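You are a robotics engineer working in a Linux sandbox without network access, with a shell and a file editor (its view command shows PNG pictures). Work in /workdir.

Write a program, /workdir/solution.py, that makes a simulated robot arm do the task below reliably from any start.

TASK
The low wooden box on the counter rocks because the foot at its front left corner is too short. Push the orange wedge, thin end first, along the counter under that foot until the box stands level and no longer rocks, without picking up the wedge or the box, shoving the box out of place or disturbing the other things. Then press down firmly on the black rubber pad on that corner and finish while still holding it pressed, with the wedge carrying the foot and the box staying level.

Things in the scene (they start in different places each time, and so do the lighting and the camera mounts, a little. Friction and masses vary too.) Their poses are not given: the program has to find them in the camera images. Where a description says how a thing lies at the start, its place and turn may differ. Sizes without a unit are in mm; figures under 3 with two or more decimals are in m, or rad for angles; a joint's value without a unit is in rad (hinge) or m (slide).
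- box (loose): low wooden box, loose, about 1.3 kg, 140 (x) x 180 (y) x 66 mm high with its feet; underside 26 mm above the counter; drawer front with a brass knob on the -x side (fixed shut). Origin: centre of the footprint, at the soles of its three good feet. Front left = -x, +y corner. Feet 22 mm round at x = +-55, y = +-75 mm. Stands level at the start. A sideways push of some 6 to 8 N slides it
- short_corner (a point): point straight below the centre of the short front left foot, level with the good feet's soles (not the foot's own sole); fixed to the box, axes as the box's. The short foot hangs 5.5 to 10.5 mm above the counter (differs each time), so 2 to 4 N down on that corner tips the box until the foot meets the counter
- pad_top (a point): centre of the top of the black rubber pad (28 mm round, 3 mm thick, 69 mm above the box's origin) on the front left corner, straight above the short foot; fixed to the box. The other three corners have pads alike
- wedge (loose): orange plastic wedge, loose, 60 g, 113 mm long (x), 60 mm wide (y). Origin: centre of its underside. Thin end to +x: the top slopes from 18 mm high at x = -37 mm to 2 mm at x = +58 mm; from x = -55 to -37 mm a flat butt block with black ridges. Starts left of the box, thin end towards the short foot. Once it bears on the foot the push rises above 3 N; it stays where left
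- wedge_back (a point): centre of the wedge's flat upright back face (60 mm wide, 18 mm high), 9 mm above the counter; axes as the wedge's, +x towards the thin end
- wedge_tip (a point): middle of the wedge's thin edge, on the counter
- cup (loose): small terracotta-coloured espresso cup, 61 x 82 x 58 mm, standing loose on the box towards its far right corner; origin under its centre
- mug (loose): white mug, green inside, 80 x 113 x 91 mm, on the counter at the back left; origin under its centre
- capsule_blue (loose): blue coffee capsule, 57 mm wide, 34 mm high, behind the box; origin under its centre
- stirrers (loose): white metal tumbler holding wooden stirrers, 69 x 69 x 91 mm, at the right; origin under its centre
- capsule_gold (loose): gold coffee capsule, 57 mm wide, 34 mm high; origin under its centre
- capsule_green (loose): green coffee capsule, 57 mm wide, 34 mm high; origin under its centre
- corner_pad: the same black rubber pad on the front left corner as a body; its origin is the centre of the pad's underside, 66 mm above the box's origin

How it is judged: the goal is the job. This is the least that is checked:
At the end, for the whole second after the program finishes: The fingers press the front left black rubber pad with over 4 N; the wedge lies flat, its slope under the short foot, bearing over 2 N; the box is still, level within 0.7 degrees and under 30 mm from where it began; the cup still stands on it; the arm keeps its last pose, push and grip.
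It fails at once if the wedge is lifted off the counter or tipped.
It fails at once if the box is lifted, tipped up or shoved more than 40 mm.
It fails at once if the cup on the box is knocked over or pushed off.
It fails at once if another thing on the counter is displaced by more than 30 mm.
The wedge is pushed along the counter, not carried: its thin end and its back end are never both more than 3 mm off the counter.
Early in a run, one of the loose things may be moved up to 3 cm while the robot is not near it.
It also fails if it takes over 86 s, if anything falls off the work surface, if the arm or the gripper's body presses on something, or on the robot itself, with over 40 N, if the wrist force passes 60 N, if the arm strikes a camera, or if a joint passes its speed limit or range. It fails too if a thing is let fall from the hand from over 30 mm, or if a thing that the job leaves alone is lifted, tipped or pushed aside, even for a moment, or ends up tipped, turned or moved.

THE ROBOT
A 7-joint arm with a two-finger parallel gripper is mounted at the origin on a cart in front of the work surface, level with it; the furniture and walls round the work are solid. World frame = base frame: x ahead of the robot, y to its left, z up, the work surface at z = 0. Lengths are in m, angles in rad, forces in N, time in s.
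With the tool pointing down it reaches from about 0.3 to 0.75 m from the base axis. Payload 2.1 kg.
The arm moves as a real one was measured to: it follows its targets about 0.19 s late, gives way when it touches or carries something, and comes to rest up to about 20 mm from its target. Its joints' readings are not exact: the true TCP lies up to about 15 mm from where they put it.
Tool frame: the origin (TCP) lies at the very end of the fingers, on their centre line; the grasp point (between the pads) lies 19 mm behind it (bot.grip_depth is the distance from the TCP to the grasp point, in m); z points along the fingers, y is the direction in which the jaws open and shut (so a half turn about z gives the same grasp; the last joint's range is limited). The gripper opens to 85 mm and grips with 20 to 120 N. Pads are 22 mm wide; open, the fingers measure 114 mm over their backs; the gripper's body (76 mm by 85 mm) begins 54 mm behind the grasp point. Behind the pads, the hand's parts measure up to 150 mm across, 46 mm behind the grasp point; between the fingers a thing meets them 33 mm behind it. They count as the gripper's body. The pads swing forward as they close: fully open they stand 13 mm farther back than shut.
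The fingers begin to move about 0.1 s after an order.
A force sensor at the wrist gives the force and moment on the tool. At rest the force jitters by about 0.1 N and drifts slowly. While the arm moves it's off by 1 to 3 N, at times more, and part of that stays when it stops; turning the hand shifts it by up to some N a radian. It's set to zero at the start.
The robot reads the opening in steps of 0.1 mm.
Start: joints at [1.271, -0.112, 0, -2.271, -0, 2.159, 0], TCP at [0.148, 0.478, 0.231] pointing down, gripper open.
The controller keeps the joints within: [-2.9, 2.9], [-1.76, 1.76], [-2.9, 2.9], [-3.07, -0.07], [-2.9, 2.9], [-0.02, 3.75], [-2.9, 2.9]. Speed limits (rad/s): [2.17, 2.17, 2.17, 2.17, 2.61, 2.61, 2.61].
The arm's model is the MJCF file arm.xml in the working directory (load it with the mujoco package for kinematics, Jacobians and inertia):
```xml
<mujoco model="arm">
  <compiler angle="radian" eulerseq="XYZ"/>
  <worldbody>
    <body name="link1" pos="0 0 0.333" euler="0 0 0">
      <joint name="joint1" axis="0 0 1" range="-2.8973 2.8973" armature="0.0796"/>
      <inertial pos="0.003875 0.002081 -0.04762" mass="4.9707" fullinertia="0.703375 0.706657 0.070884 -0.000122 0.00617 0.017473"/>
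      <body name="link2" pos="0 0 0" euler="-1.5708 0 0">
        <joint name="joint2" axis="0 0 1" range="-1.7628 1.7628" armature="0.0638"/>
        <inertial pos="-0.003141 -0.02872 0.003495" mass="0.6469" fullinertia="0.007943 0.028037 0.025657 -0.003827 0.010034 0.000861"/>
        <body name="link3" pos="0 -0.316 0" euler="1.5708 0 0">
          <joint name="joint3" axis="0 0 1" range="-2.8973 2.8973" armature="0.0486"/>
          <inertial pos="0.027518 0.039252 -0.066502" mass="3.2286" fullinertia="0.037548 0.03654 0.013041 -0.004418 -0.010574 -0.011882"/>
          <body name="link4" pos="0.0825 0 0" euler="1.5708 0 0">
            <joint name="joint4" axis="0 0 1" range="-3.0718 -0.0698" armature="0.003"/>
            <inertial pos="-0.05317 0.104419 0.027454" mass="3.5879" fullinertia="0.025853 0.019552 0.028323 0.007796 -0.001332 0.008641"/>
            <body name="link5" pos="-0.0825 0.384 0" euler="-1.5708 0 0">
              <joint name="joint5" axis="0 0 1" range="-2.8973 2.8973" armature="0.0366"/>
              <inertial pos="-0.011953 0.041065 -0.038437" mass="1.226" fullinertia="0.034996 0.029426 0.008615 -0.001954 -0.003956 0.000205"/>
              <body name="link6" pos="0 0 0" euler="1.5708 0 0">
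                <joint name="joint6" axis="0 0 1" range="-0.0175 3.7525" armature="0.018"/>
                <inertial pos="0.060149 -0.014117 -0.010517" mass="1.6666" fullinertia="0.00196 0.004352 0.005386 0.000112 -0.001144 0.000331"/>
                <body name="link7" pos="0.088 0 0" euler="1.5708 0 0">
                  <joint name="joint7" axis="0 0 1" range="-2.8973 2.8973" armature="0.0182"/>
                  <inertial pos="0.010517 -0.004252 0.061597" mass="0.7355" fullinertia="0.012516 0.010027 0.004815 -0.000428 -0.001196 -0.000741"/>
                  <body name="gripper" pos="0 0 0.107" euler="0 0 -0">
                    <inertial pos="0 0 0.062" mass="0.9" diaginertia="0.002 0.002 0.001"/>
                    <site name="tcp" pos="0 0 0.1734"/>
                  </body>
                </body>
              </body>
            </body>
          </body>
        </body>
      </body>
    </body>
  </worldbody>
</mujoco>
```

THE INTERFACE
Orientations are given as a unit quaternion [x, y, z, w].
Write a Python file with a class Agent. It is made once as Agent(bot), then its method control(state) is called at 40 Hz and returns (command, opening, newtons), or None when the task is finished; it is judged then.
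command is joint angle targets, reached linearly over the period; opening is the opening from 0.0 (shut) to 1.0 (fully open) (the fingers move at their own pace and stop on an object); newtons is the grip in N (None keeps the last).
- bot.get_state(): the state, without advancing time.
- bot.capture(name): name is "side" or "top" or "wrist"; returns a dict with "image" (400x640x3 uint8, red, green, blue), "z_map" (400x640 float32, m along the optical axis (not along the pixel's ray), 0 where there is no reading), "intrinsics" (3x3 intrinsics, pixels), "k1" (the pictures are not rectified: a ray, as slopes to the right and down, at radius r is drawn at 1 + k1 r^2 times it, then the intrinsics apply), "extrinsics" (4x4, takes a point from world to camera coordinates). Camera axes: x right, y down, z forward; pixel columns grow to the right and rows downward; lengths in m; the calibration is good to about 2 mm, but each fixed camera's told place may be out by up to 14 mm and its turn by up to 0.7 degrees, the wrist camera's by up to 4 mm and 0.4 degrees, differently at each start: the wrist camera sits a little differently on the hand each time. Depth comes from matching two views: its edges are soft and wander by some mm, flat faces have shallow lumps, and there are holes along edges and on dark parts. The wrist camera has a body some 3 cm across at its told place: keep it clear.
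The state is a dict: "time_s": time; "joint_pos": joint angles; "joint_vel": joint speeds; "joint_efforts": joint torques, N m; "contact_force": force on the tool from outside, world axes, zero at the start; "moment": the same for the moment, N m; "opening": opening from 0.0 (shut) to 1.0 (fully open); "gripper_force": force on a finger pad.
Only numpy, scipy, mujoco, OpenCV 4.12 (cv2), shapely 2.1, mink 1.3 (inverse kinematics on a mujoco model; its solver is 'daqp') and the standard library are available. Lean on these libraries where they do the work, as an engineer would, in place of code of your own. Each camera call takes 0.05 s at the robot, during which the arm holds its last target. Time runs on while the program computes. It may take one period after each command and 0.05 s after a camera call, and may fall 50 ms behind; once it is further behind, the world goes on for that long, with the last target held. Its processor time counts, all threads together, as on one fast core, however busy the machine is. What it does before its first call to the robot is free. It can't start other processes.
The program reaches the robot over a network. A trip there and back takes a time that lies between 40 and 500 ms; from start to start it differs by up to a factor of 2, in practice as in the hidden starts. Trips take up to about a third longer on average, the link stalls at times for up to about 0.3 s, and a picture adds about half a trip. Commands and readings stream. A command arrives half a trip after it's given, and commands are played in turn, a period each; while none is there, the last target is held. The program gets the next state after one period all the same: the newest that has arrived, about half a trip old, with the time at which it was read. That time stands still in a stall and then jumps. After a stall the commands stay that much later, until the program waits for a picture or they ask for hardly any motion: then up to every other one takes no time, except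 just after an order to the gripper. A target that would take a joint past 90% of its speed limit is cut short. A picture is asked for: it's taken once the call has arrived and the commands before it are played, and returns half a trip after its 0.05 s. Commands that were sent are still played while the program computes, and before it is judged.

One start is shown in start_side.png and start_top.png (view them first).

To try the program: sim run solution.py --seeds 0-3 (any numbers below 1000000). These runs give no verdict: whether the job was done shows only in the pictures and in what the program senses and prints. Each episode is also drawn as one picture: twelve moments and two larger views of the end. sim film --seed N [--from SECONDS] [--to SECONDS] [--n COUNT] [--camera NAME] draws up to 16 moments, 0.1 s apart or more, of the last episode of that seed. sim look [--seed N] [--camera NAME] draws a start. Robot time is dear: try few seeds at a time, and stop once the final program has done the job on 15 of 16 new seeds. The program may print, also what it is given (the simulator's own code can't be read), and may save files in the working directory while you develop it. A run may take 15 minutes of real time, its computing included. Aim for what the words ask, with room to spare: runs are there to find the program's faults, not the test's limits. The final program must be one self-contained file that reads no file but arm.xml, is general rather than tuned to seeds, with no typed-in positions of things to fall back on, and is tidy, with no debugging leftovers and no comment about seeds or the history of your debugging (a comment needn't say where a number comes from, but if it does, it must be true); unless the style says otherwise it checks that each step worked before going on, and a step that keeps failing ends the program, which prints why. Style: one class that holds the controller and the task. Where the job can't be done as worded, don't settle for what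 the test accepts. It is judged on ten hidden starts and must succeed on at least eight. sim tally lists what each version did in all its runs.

View /workdir/start_side.png

View /workdir/start_top.png

```bash
cd /workdir; ls -la; sim --help; sim run --help; sim look --help; sim film --help; nproc; python -V
```

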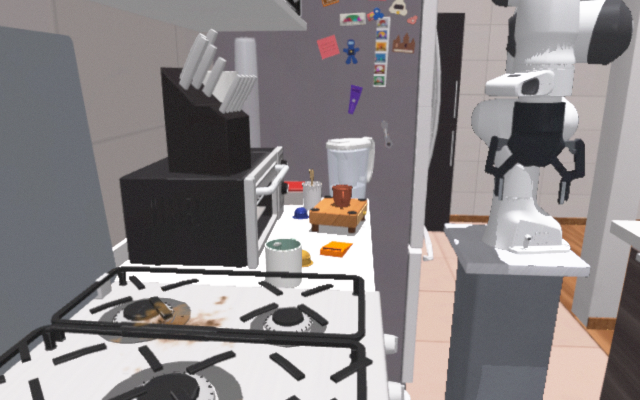

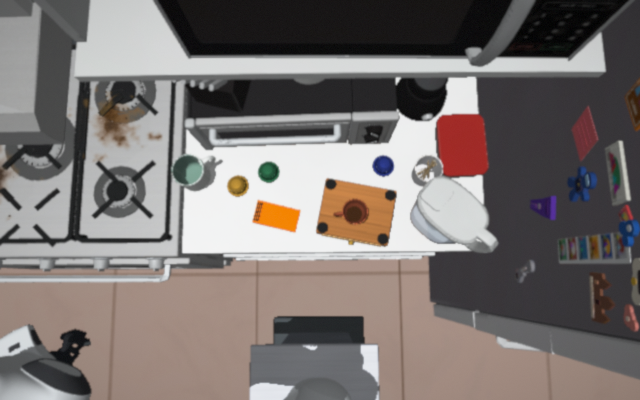

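```text
total 684
drwxr-xr-x  3 agent agent   4096 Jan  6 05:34 .
drwxr-xr-x 23 root  root    4096 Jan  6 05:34 ..
-rw-r--r--  1 agent agent   2535 Jan  1  1970 arm.xml
drwxr-xr-x  2 agent agent   4096 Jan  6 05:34 pics
-rw-r--r--  1 agent agent 378120 Jan  1  1970 start_side.png
-rw-r--r--  1 agent agent 301068 Jan  1  1970 start_top.png
usage: sim [-h] {run,look,film,tally} ...

positional arguments:
  {run,look,film,tally}

options:
  -h, --help            show this help message and exit
usage: sim run [-h] [--seeds SEEDS] [--film] program

positional arguments:
  program

options:
  -h, --help     show this help message and exit
  --seeds SEEDS
  --film
usage: sim look [-h] [--seed SEED] [--camera CAMERA]

options:
  -h, --help       show this help message and exit
  --seed SEED
  --camera CAMERA
usage: sim film [-h] [--seed SEED] [--from START] [--to STOP] [--n N]
                [--camera CAMERA]

options:
  -h, --help       show this help message and exit
  --seed SEED
  --from START
  --to STOP
  --n N
  --camera CAMERA
4
Python 3.13.15
```

```bash
cd /workdir; mkdir -p dev; cat > dev/probe.py <<'E'
import numpy as np, pickle, time
class Agent:
    def __init__(s,bot):
        s.bot=bot; s.n=0
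        d={}
        for n in ("top","side","wrist"):
            d[n]=bot.capture(n); print(n, bot.get_state()["time_s"])
        d["state"]=bot.get_state()
        print(d["state"], bot.grip_depth, [a for a in dir(bot) if a[0]!='_'])
        pickle.dump(d,open("/workdir/dev/p_%d.pkl"%(time.time_ns()//1000%10**9),"wb"))
    def control(s,st):
        return None
E
sim run dev/probe.py --seeds 0-3; ls dev pics; sim look --seed 1; sim tally
```

```text
seed 0: ran (3.01 s)
  peaks (forces smoothed over 0.04 s; joint_speed as a share of its limit): {'wrist_N': 0.05, 'joint_speed': 0.0}
  printed:
    top 0.3833
    side 0.9917
    wrist 1.5
    {'time_s': 1.5, 'joint_pos': array([ 1.27100698e+00, -1.05477733e-01, -1.89150732e-05, -2.27036614e+00,
            1.14115851e-05,  2.15927002e+00, -2.24390269e-05]), 'joint_vel': array([ 3.32056361e-05, -6.13133280e-04,  9.47234311e-04, -8.15967471e-04,
           -3.69060231e-04,  2.66795109e-04,  4.23454371e-04]), 'joint_efforts': array([ 4.25916859e-02, -2.71273046e+01, -9.24570926e-02,  2.29084874e+01,
            3.98751579e-01,  2.60505948e+00, -8.48046238e-03]), 'contact_force': array([-0.06149523, -0.10417112,  0.00838725]), 'moment': array([-0.0084362 , -0.00471595, -0.00210294]), 'gripper_force': 0.0, 'opening': 0.9998126463700234} 0.0187 ['IKError', 'capture', 'get_state', 'grip_depth']
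seed 1: ran (2.53 s)
  peaks (forces smoothed over 0.04 s; joint_speed as a share of its limit): {'wrist_N': 0.05, 'joint_speed': 0.0}
  printed:
    top 0.3
    side 0.6583
    wrist 1.0417
    {'time_s': 1.0417, 'joint_pos': array([ 1.27099577e+00, -1.05484809e-01,  4.11522386e-05, -2.27037859e+00,
            6.11877433e-06,  2.15928134e+00,  2.20884994e-06]), 'joint_vel': array([ 0.0002372 ,  0.00066618,  0.00028556, -0.00033289, -0.00104251,
           -0.00030852,  0.00017109]), 'joint_efforts': array([ -0.06062731, -27.09279675,  -0.096107  ,  22.88196883,
             0.63337139,   2.65450784,  -0.07293243]), 'contact_force': array([-0.10494536, -0.09443243, -0.00882754]), 'moment': array([0.0011034 , 0.00406361, 0.00313156]), 'gripper_force': 0.0, 'opening': 0.9998126463700234} 0.0187 ['IKError', 'capture', 'get_state', 'grip_depth']
seed 2: ran (3.0 s)
  peaks (forces smoothed over 0.04 s; joint_speed as a share of its limit): {'wrist_N': 0.05, 'joint_speed': 0.0}
  printed:
    top 0.3667
    side 0.9667
    wrist 1.525
    {'time_s': 1.525, 'joint_pos': array([ 1.27098285e+00, -1.05484808e-01, -2.19395413e-05, -2.27038162e+00,
            4.59521180e-06,  2.15933115e+00, -1.72222155e-05]), 'joint_vel': array([-7.49142487e-07, -5.08515062e-04, -5.74802242e-04, -1.29304854e-04,
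           -3.30444490e-04, -9.43110474e-04, -4.79690309e-04]), 'joint_efforts': array([ 7.86474360e-03, -2.71115551e+01, -1.50037921e-01,  2.30636787e+01,
            7.17909076e-01,  2.60050724e+00,  1.51047776e-02]), 'contact_force': array([ 0.04215797, -0.02535748,  0.1560241 ]), 'moment': array([-0.00543596,  0.00508896, -0.00944063]), 'gripper_force': 0.0, 'opening': 0.9998126463700234} 0.0187 ['IKError', 'capture', 'get_state', 'grip_depth']
seed 3: ran (2.95 s)
  peaks (forces smoothed over 0.04 s; joint_speed as a share of its limit): {'wrist_N': 0.05, 'joint_speed': 0.0}
  printed:
    top 0.3917
    side 0.8833
    wrist 1.4667
    {'time_s': 1.4667, 'joint_pos': array([ 1.27100634e+00, -1.05484046e-01,  2.32459643e-05, -2.27038527e+00,
            1.62494292e-05,  2.15929496e+00, -8.81454904e-07]), 'joint_vel': array([ 0.00101947, -0.00038976,  0.00013265, -0.00018814,  0.00022297,
            0.00014917,  0.00025681]), 'joint_efforts': array([ 6.04057872e-02, -2.71054515e+01, -1.61645877e-01,  2.29801719e+01,
            5.61093962e-01,  2.57063098e+00, -6.73427582e-03]), 'contact_force': array([-0.07844698, -0.02886099, -0.05874465]), 'moment': array([0.00628622, 0.00170056, 0.00548314]), 'gripper_force': 0.0, 'opening': 0.9998126463700234} 0.0187 ['IKError', 'capture', 'get_state', 'grip_depth']
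4 run
dev:
p_716098341.pkl
p_716355131.pkl
p_716390252.pkl
p_716413879.pkl
probe.py

pics:
picture: /workdir/pics/look_1.png
version 1, dev/probe.py: 4 runs, on seeds 0-3; peak wrist force 0 N, highest fall 0 mm, largest shift of a thing to be left alone 0 mm
The program as it stands hasn't run.
```

```bash
cd /workdir; cat > dev/v.py <<'E'
import pickle,glob,numpy as np,cv2,mujoco
np.set_printoptions(precision=4,suppress=True)
m=mujoco.MjModel.from_xml_path('arm.xml');dd=mujoco.MjData(m)
rows=[]
for f in sorted(glob.glob('dev/p_*.pkl')):
    d=pickle.load(open(f,'rb'))
    dd.qpos[:]=d['state']['joint_pos'];mujoco.mj_forward(m,dd)
    T=np.eye(4);T[:3,:3]=dd.site_xmat[0].reshape(3,3);T[:3,3]=dd.site_xpos[0]
    print(T)
    for n in('top','side','wrist'):
        c=d[n];print(n,c['intrinsics'].ravel(),c['k1'],c.keys());print(np.linalg.inv(c['extrinsics'])[:3])
    print('cam in tool',np.linalg.inv(T)@np.linalg.inv(d['wrist']['extrinsics']))
    rows.append(np.hstack([cv2.resize(d['top']['image'][120:280,160:500],None,fx=2.5,fy=2.5),d['wrist']['image']]))
cv2.imwrite('dev/a.png',np.vstack(rows)[...,::-1])
E
python dev/v.py
```

View /workdir/dev/a.png

View /workdir/pics/look_1.png

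```text
[[ 0.2953  0.9554 -0.0017  0.1475]
 [ 0.9554 -0.2953 -0.0054  0.4773]
 [-0.0056 -0.     -1.      0.2285]
 [ 0.      0.      0.      1.    ]]
top [538.0991   0.     323.554    0.     538.0991 187.8325   0.       0.
   1.    ] -0.044645067025845184 dict_keys(['image', 'z_map', 'intrinsics', 'k1', 'extrinsics'])
[[-0.0188 -0.9877  0.1553  0.3107]
 [-0.9998  0.0188 -0.0014 -0.034 ]
 [-0.0015 -0.1553 -0.9879  1.3561]]
side [457.9832   0.     319.4375   0.     457.9832 206.0353   0.       0.
   1.    ] -0.04012447361113287 dict_keys(['image', 'z_map', 'intrinsics', 'k1', 'extrinsics'])
[[-0.9957 -0.0223  0.0902  0.4063]
 [-0.0928  0.2905 -0.9524  1.2224]
 [-0.0049 -0.9566 -0.2913  0.4525]]
wrist [277.9482   0.     321.8164   0.     277.9482 202.3535   0.       0.
   1.    ] -0.013342079120726715 dict_keys(['image', 'z_map', 'intrinsics', 'k1', 'extrinsics'])
[[-0.9553  0.2835  0.0838  0.1216]
 [ 0.2956  0.9155  0.2728  0.4071]
 [ 0.0006  0.2854 -0.9584  0.3719]]
cam in tool [[ 0.0003  0.9568  0.2908 -0.0755]
 [-1.      0.0005 -0.0005 -0.004 ]
 [-0.0006 -0.2908  0.9568 -0.143 ]
 [ 0.      0.      0.      1.    ]]
[[ 0.2953  0.9554 -0.0017  0.1476]
 [ 0.9554 -0.2953 -0.0053  0.4773]
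 [-0.0056 -0.     -1.      0.2285]
 [ 0.      0.      0.      1.    ]]
top [538.0991   0.     323.554    0.     538.0991 187.8325   0.       0.
   1.    ] -0.044645067025845184 dict_keys(['image', 'z_map', 'intrinsics', 'k1', 'extrinsics'])
[[-0.0303 -0.9835  0.1782  0.304 ]
 [-0.9995  0.0316  0.0046 -0.0454]
 [-0.0101 -0.1779 -0.984   1.3939]]
side [457.9832   0.     319.4375   0.     457.9832 206.0353   0.       0.
   1.    ] -0.04012447361113287 dict_keys(['image', 'z_map', 'intrinsics', 'k1', 'extrinsics'])
[[-0.9934 -0.0045  0.1142  0.4136]
 [-0.1106  0.2885 -0.9511  1.2223]
 [-0.0286 -0.9575 -0.2871  0.449 ]]
wrist [277.9482   0.     321.8164   0.     277.9482 202.3535   0.       0.
   1.    ] -0.013342079120726715 dict_keys(['image', 'z_map', 'intrinsics', 'k1', 'extrinsics'])
[[-0.9553  0.2835  0.0838  0.1216]
 [ 0.2956  0.9155  0.2728  0.4071]
 [ 0.0006  0.2854 -0.9584  0.3719]]
cam in tool [[ 0.0002  0.9568  0.2907 -0.0755]
 [-1.      0.0004 -0.0005 -0.004 ]
 [-0.0006 -0.2907  0.9568 -0.143 ]
 [ 0.      0.      0.      1.    ]]
[[ 0.2953  0.9554 -0.0017  0.1475]
 [ 0.9554 -0.2953 -0.0054  0.4773]
 [-0.0056 -0.     -1.      0.2285]
 [ 0.      0.      0.      1.    ]]
top [538.0991   0.     323.554    0.     538.0991 187.8325   0.       0.
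   1.    ] -0.044645067025845184 dict_keys(['image', 'z_map', 'intrinsics', 'k1', 'extrinsics'])
[[-0.012  -0.9867  0.1621  0.3183]
 [-0.9999  0.0119 -0.0016 -0.0453]
 [-0.0003 -0.1621 -0.9868  1.3871]]
side [457.9832   0.     319.4375   0.     457.9832 206.0353   0.       0.
   1.    ] -0.04012447361113287 dict_keys(['image', 'z_map', 'intrinsics', 'k1', 'extrinsics'])
[[-0.9911 -0.0609  0.1183  0.3879]
 [-0.1306  0.278  -0.9517  1.2234]
 [ 0.0251 -0.9587 -0.2834  0.4471]]
wrist [277.9482   0.     321.8164   0.     277.9482 202.3535   0.       0.
   1.    ] -0.013342079120726715 dict_keys(['image', 'z_map', 'intrinsics', 'k1', 'extrinsics'])
[[-0.9553  0.2835  0.0838  0.1216]
 [ 0.2956  0.9155  0.2728  0.4071]
 [ 0.0006  0.2854 -0.9584  0.3719]]
cam in tool [[ 0.0003  0.9568  0.2908 -0.0755]
 [-1.      0.0005 -0.0005 -0.004 ]
 [-0.0006 -0.2908  0.9568 -0.143 ]
 [ 0.      0.      0.      1.    ]]
[[ 0.2953  0.9554 -0.0017  0.1475]
 [ 0.9554 -0.2953 -0.0054  0.4773]
 [-0.0056 -0.     -1.      0.2285]
 [ 0.      0.      0.      1.    ]]
top [538.0991   0.     323.554    0.     538.0991 187.8325   0.       0.
   1.    ] -0.044645067025845184 dict_keys(['image', 'z_map', 'intrinsics', 'k1', 'extrinsics'])
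[[-0.0031 -0.9839  0.1788  0.3208]
 [-1.      0.0027 -0.0022 -0.0264]
 [ 0.0017 -0.1788 -0.9839  1.3669]]
side [457.9832   0.     319.4375   0.     457.9832 206.0353   0.       0.
   1.    ] -0.04012447361113287 dict_keys(['image', 'z_map', 'intrinsics', 'k1', 'extrinsics'])
[[-0.9936 -0.0229  0.1102  0.3885]
 [-0.1122  0.2744 -0.955   1.2183]
 [-0.0084 -0.9613 -0.2752  0.4283]]
wrist [277.9482   0.     321.8164   0.     277.9482 202.3535   0.       0.
   1.    ] -0.013342079120726715 dict_keys(['image', 'z_map', 'intrinsics', 'k1', 'extrinsics'])
[[-0.9553  0.2835  0.0838  0.1216]
 [ 0.2956  0.9155  0.2728  0.4071]
 [ 0.0006  0.2854 -0.9584  0.3719]]
cam in tool [[ 0.0003  0.9568  0.2908 -0.0755]
 [-1.      0.0004 -0.0005 -0.004 ]
 [-0.0006 -0.2908  0.9568 -0.143 ]
 [ 0.      0.      0.      1.    ]]
```

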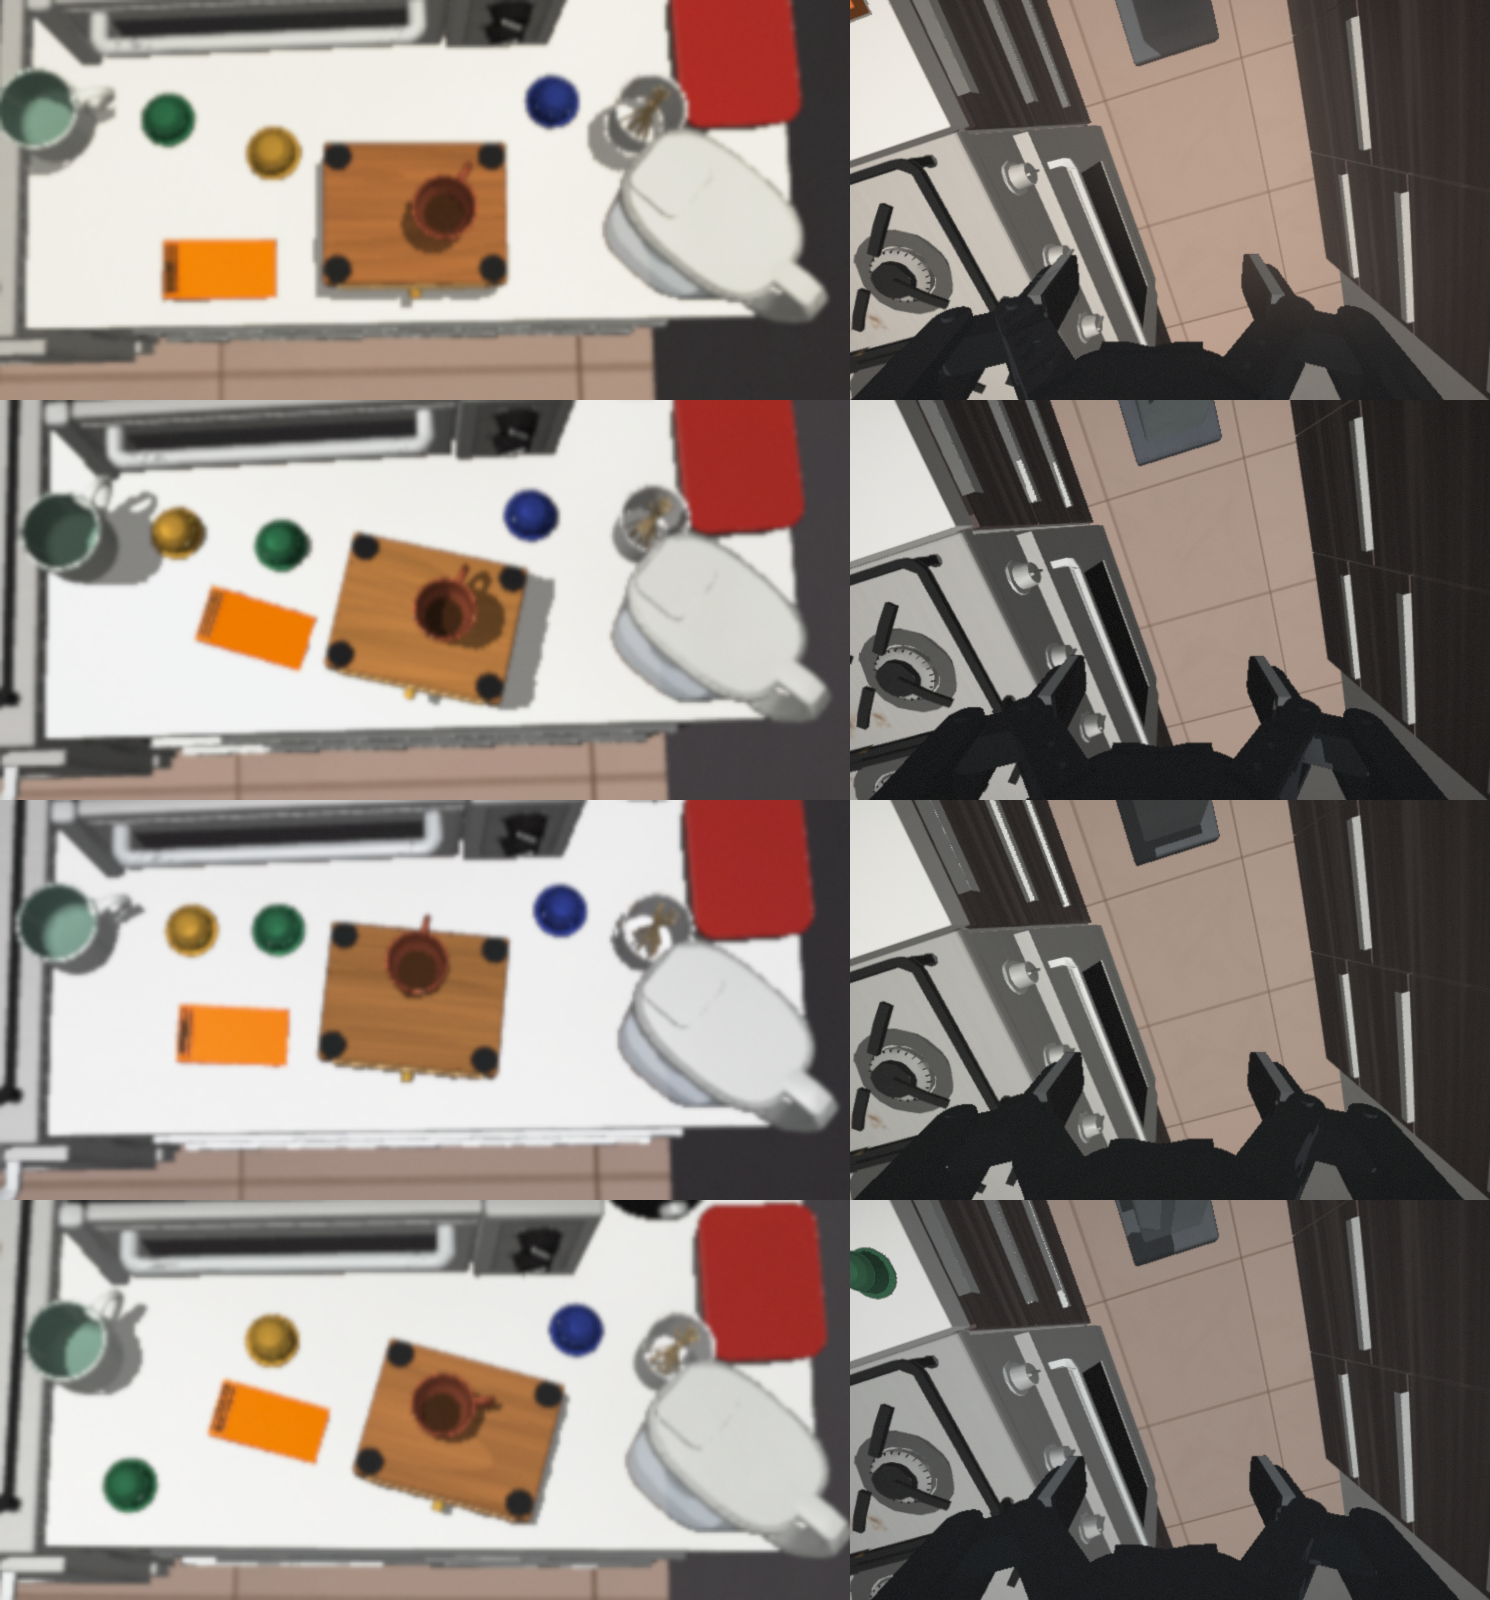

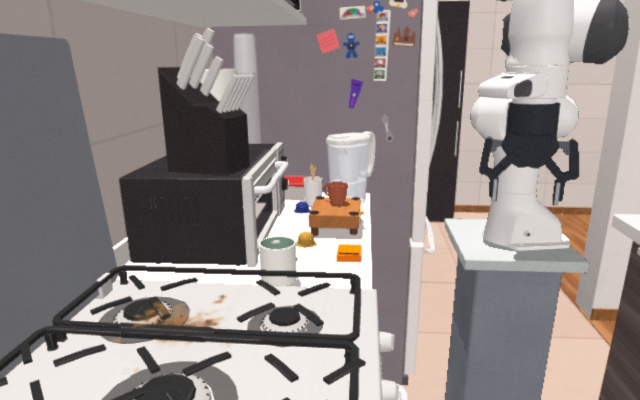

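```bash
cd /workdir; cat > dev/common.py <<'E'
import pickle,glob,numpy as np,cv2,mujoco
np.set_printoptions(precision=4,suppress=True,linewidth=160)
def cloud(c):
    K=c['intrinsics'];v,u=np.mgrid[:400,:640]
    d=np.stack([(u-K[0,2])/K[0,0],(v-K[1,2])/K[1,1]],-1);r=d.copy()
    for _ in range(6): r=d/(1+c['k1']*(r**2).sum(-1,keepdims=True))
    p=np.dstack([r,np.ones((400,640))])*c['z_map'][...,None]
    T=np.linalg.inv(c['extrinsics'])
    return p@T[:3,:3].T+T[:3,3]
E
cat > dev/v2.py <<'E'
from common import *
import matplotlib; matplotlib.use('Agg'); import matplotlib.pyplot as plt
d=pickle.load(open(sorted(glob.glob('dev/p_*.pkl'))[0],'rb'))
fig,a=plt.subplots(1,2,figsize=(18,9))
P=np.vstack([cloud(d[n])[d[n]['z_map']>0] for n in('top','side')]);C=np.vstack([d[n]['image'][d[n]['z_map']>0] for n in('top','side')])/255
k=(P[:,2]>-.05)&(abs(P[:,1])<.7)&(P[:,0]>0.2)&(P[:,0]<1.1)
s=a[0].scatter(-P[k,1],P[k,0],c=P[k,2],s=2,cmap='turbo',vmin=0,vmax=.7);plt.colorbar(s);a[0].axis('equal');a[0].grid()
k&=abs(P[:,1]-.1)<.35
a[1].scatter(P[k,0],P[k,2],c=C[k]*.8,s=2);a[1].axis('equal');a[1].grid()
plt.tight_layout();plt.savefig('dev/a.png',dpi=90)
E
python dev/v2.py
```

View /workdir/dev/a.png

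```text
Traceback (most recent call last):
  File "/workdir/dev/v2.py", line 2, in <module>
    import matplotlib; matplotlib.use('Agg'); import matplotlib.pyplot as plt
    ^^^^^^^^^^^^^^^^^
ModuleNotFoundError: No module named 'matplotlib'
```

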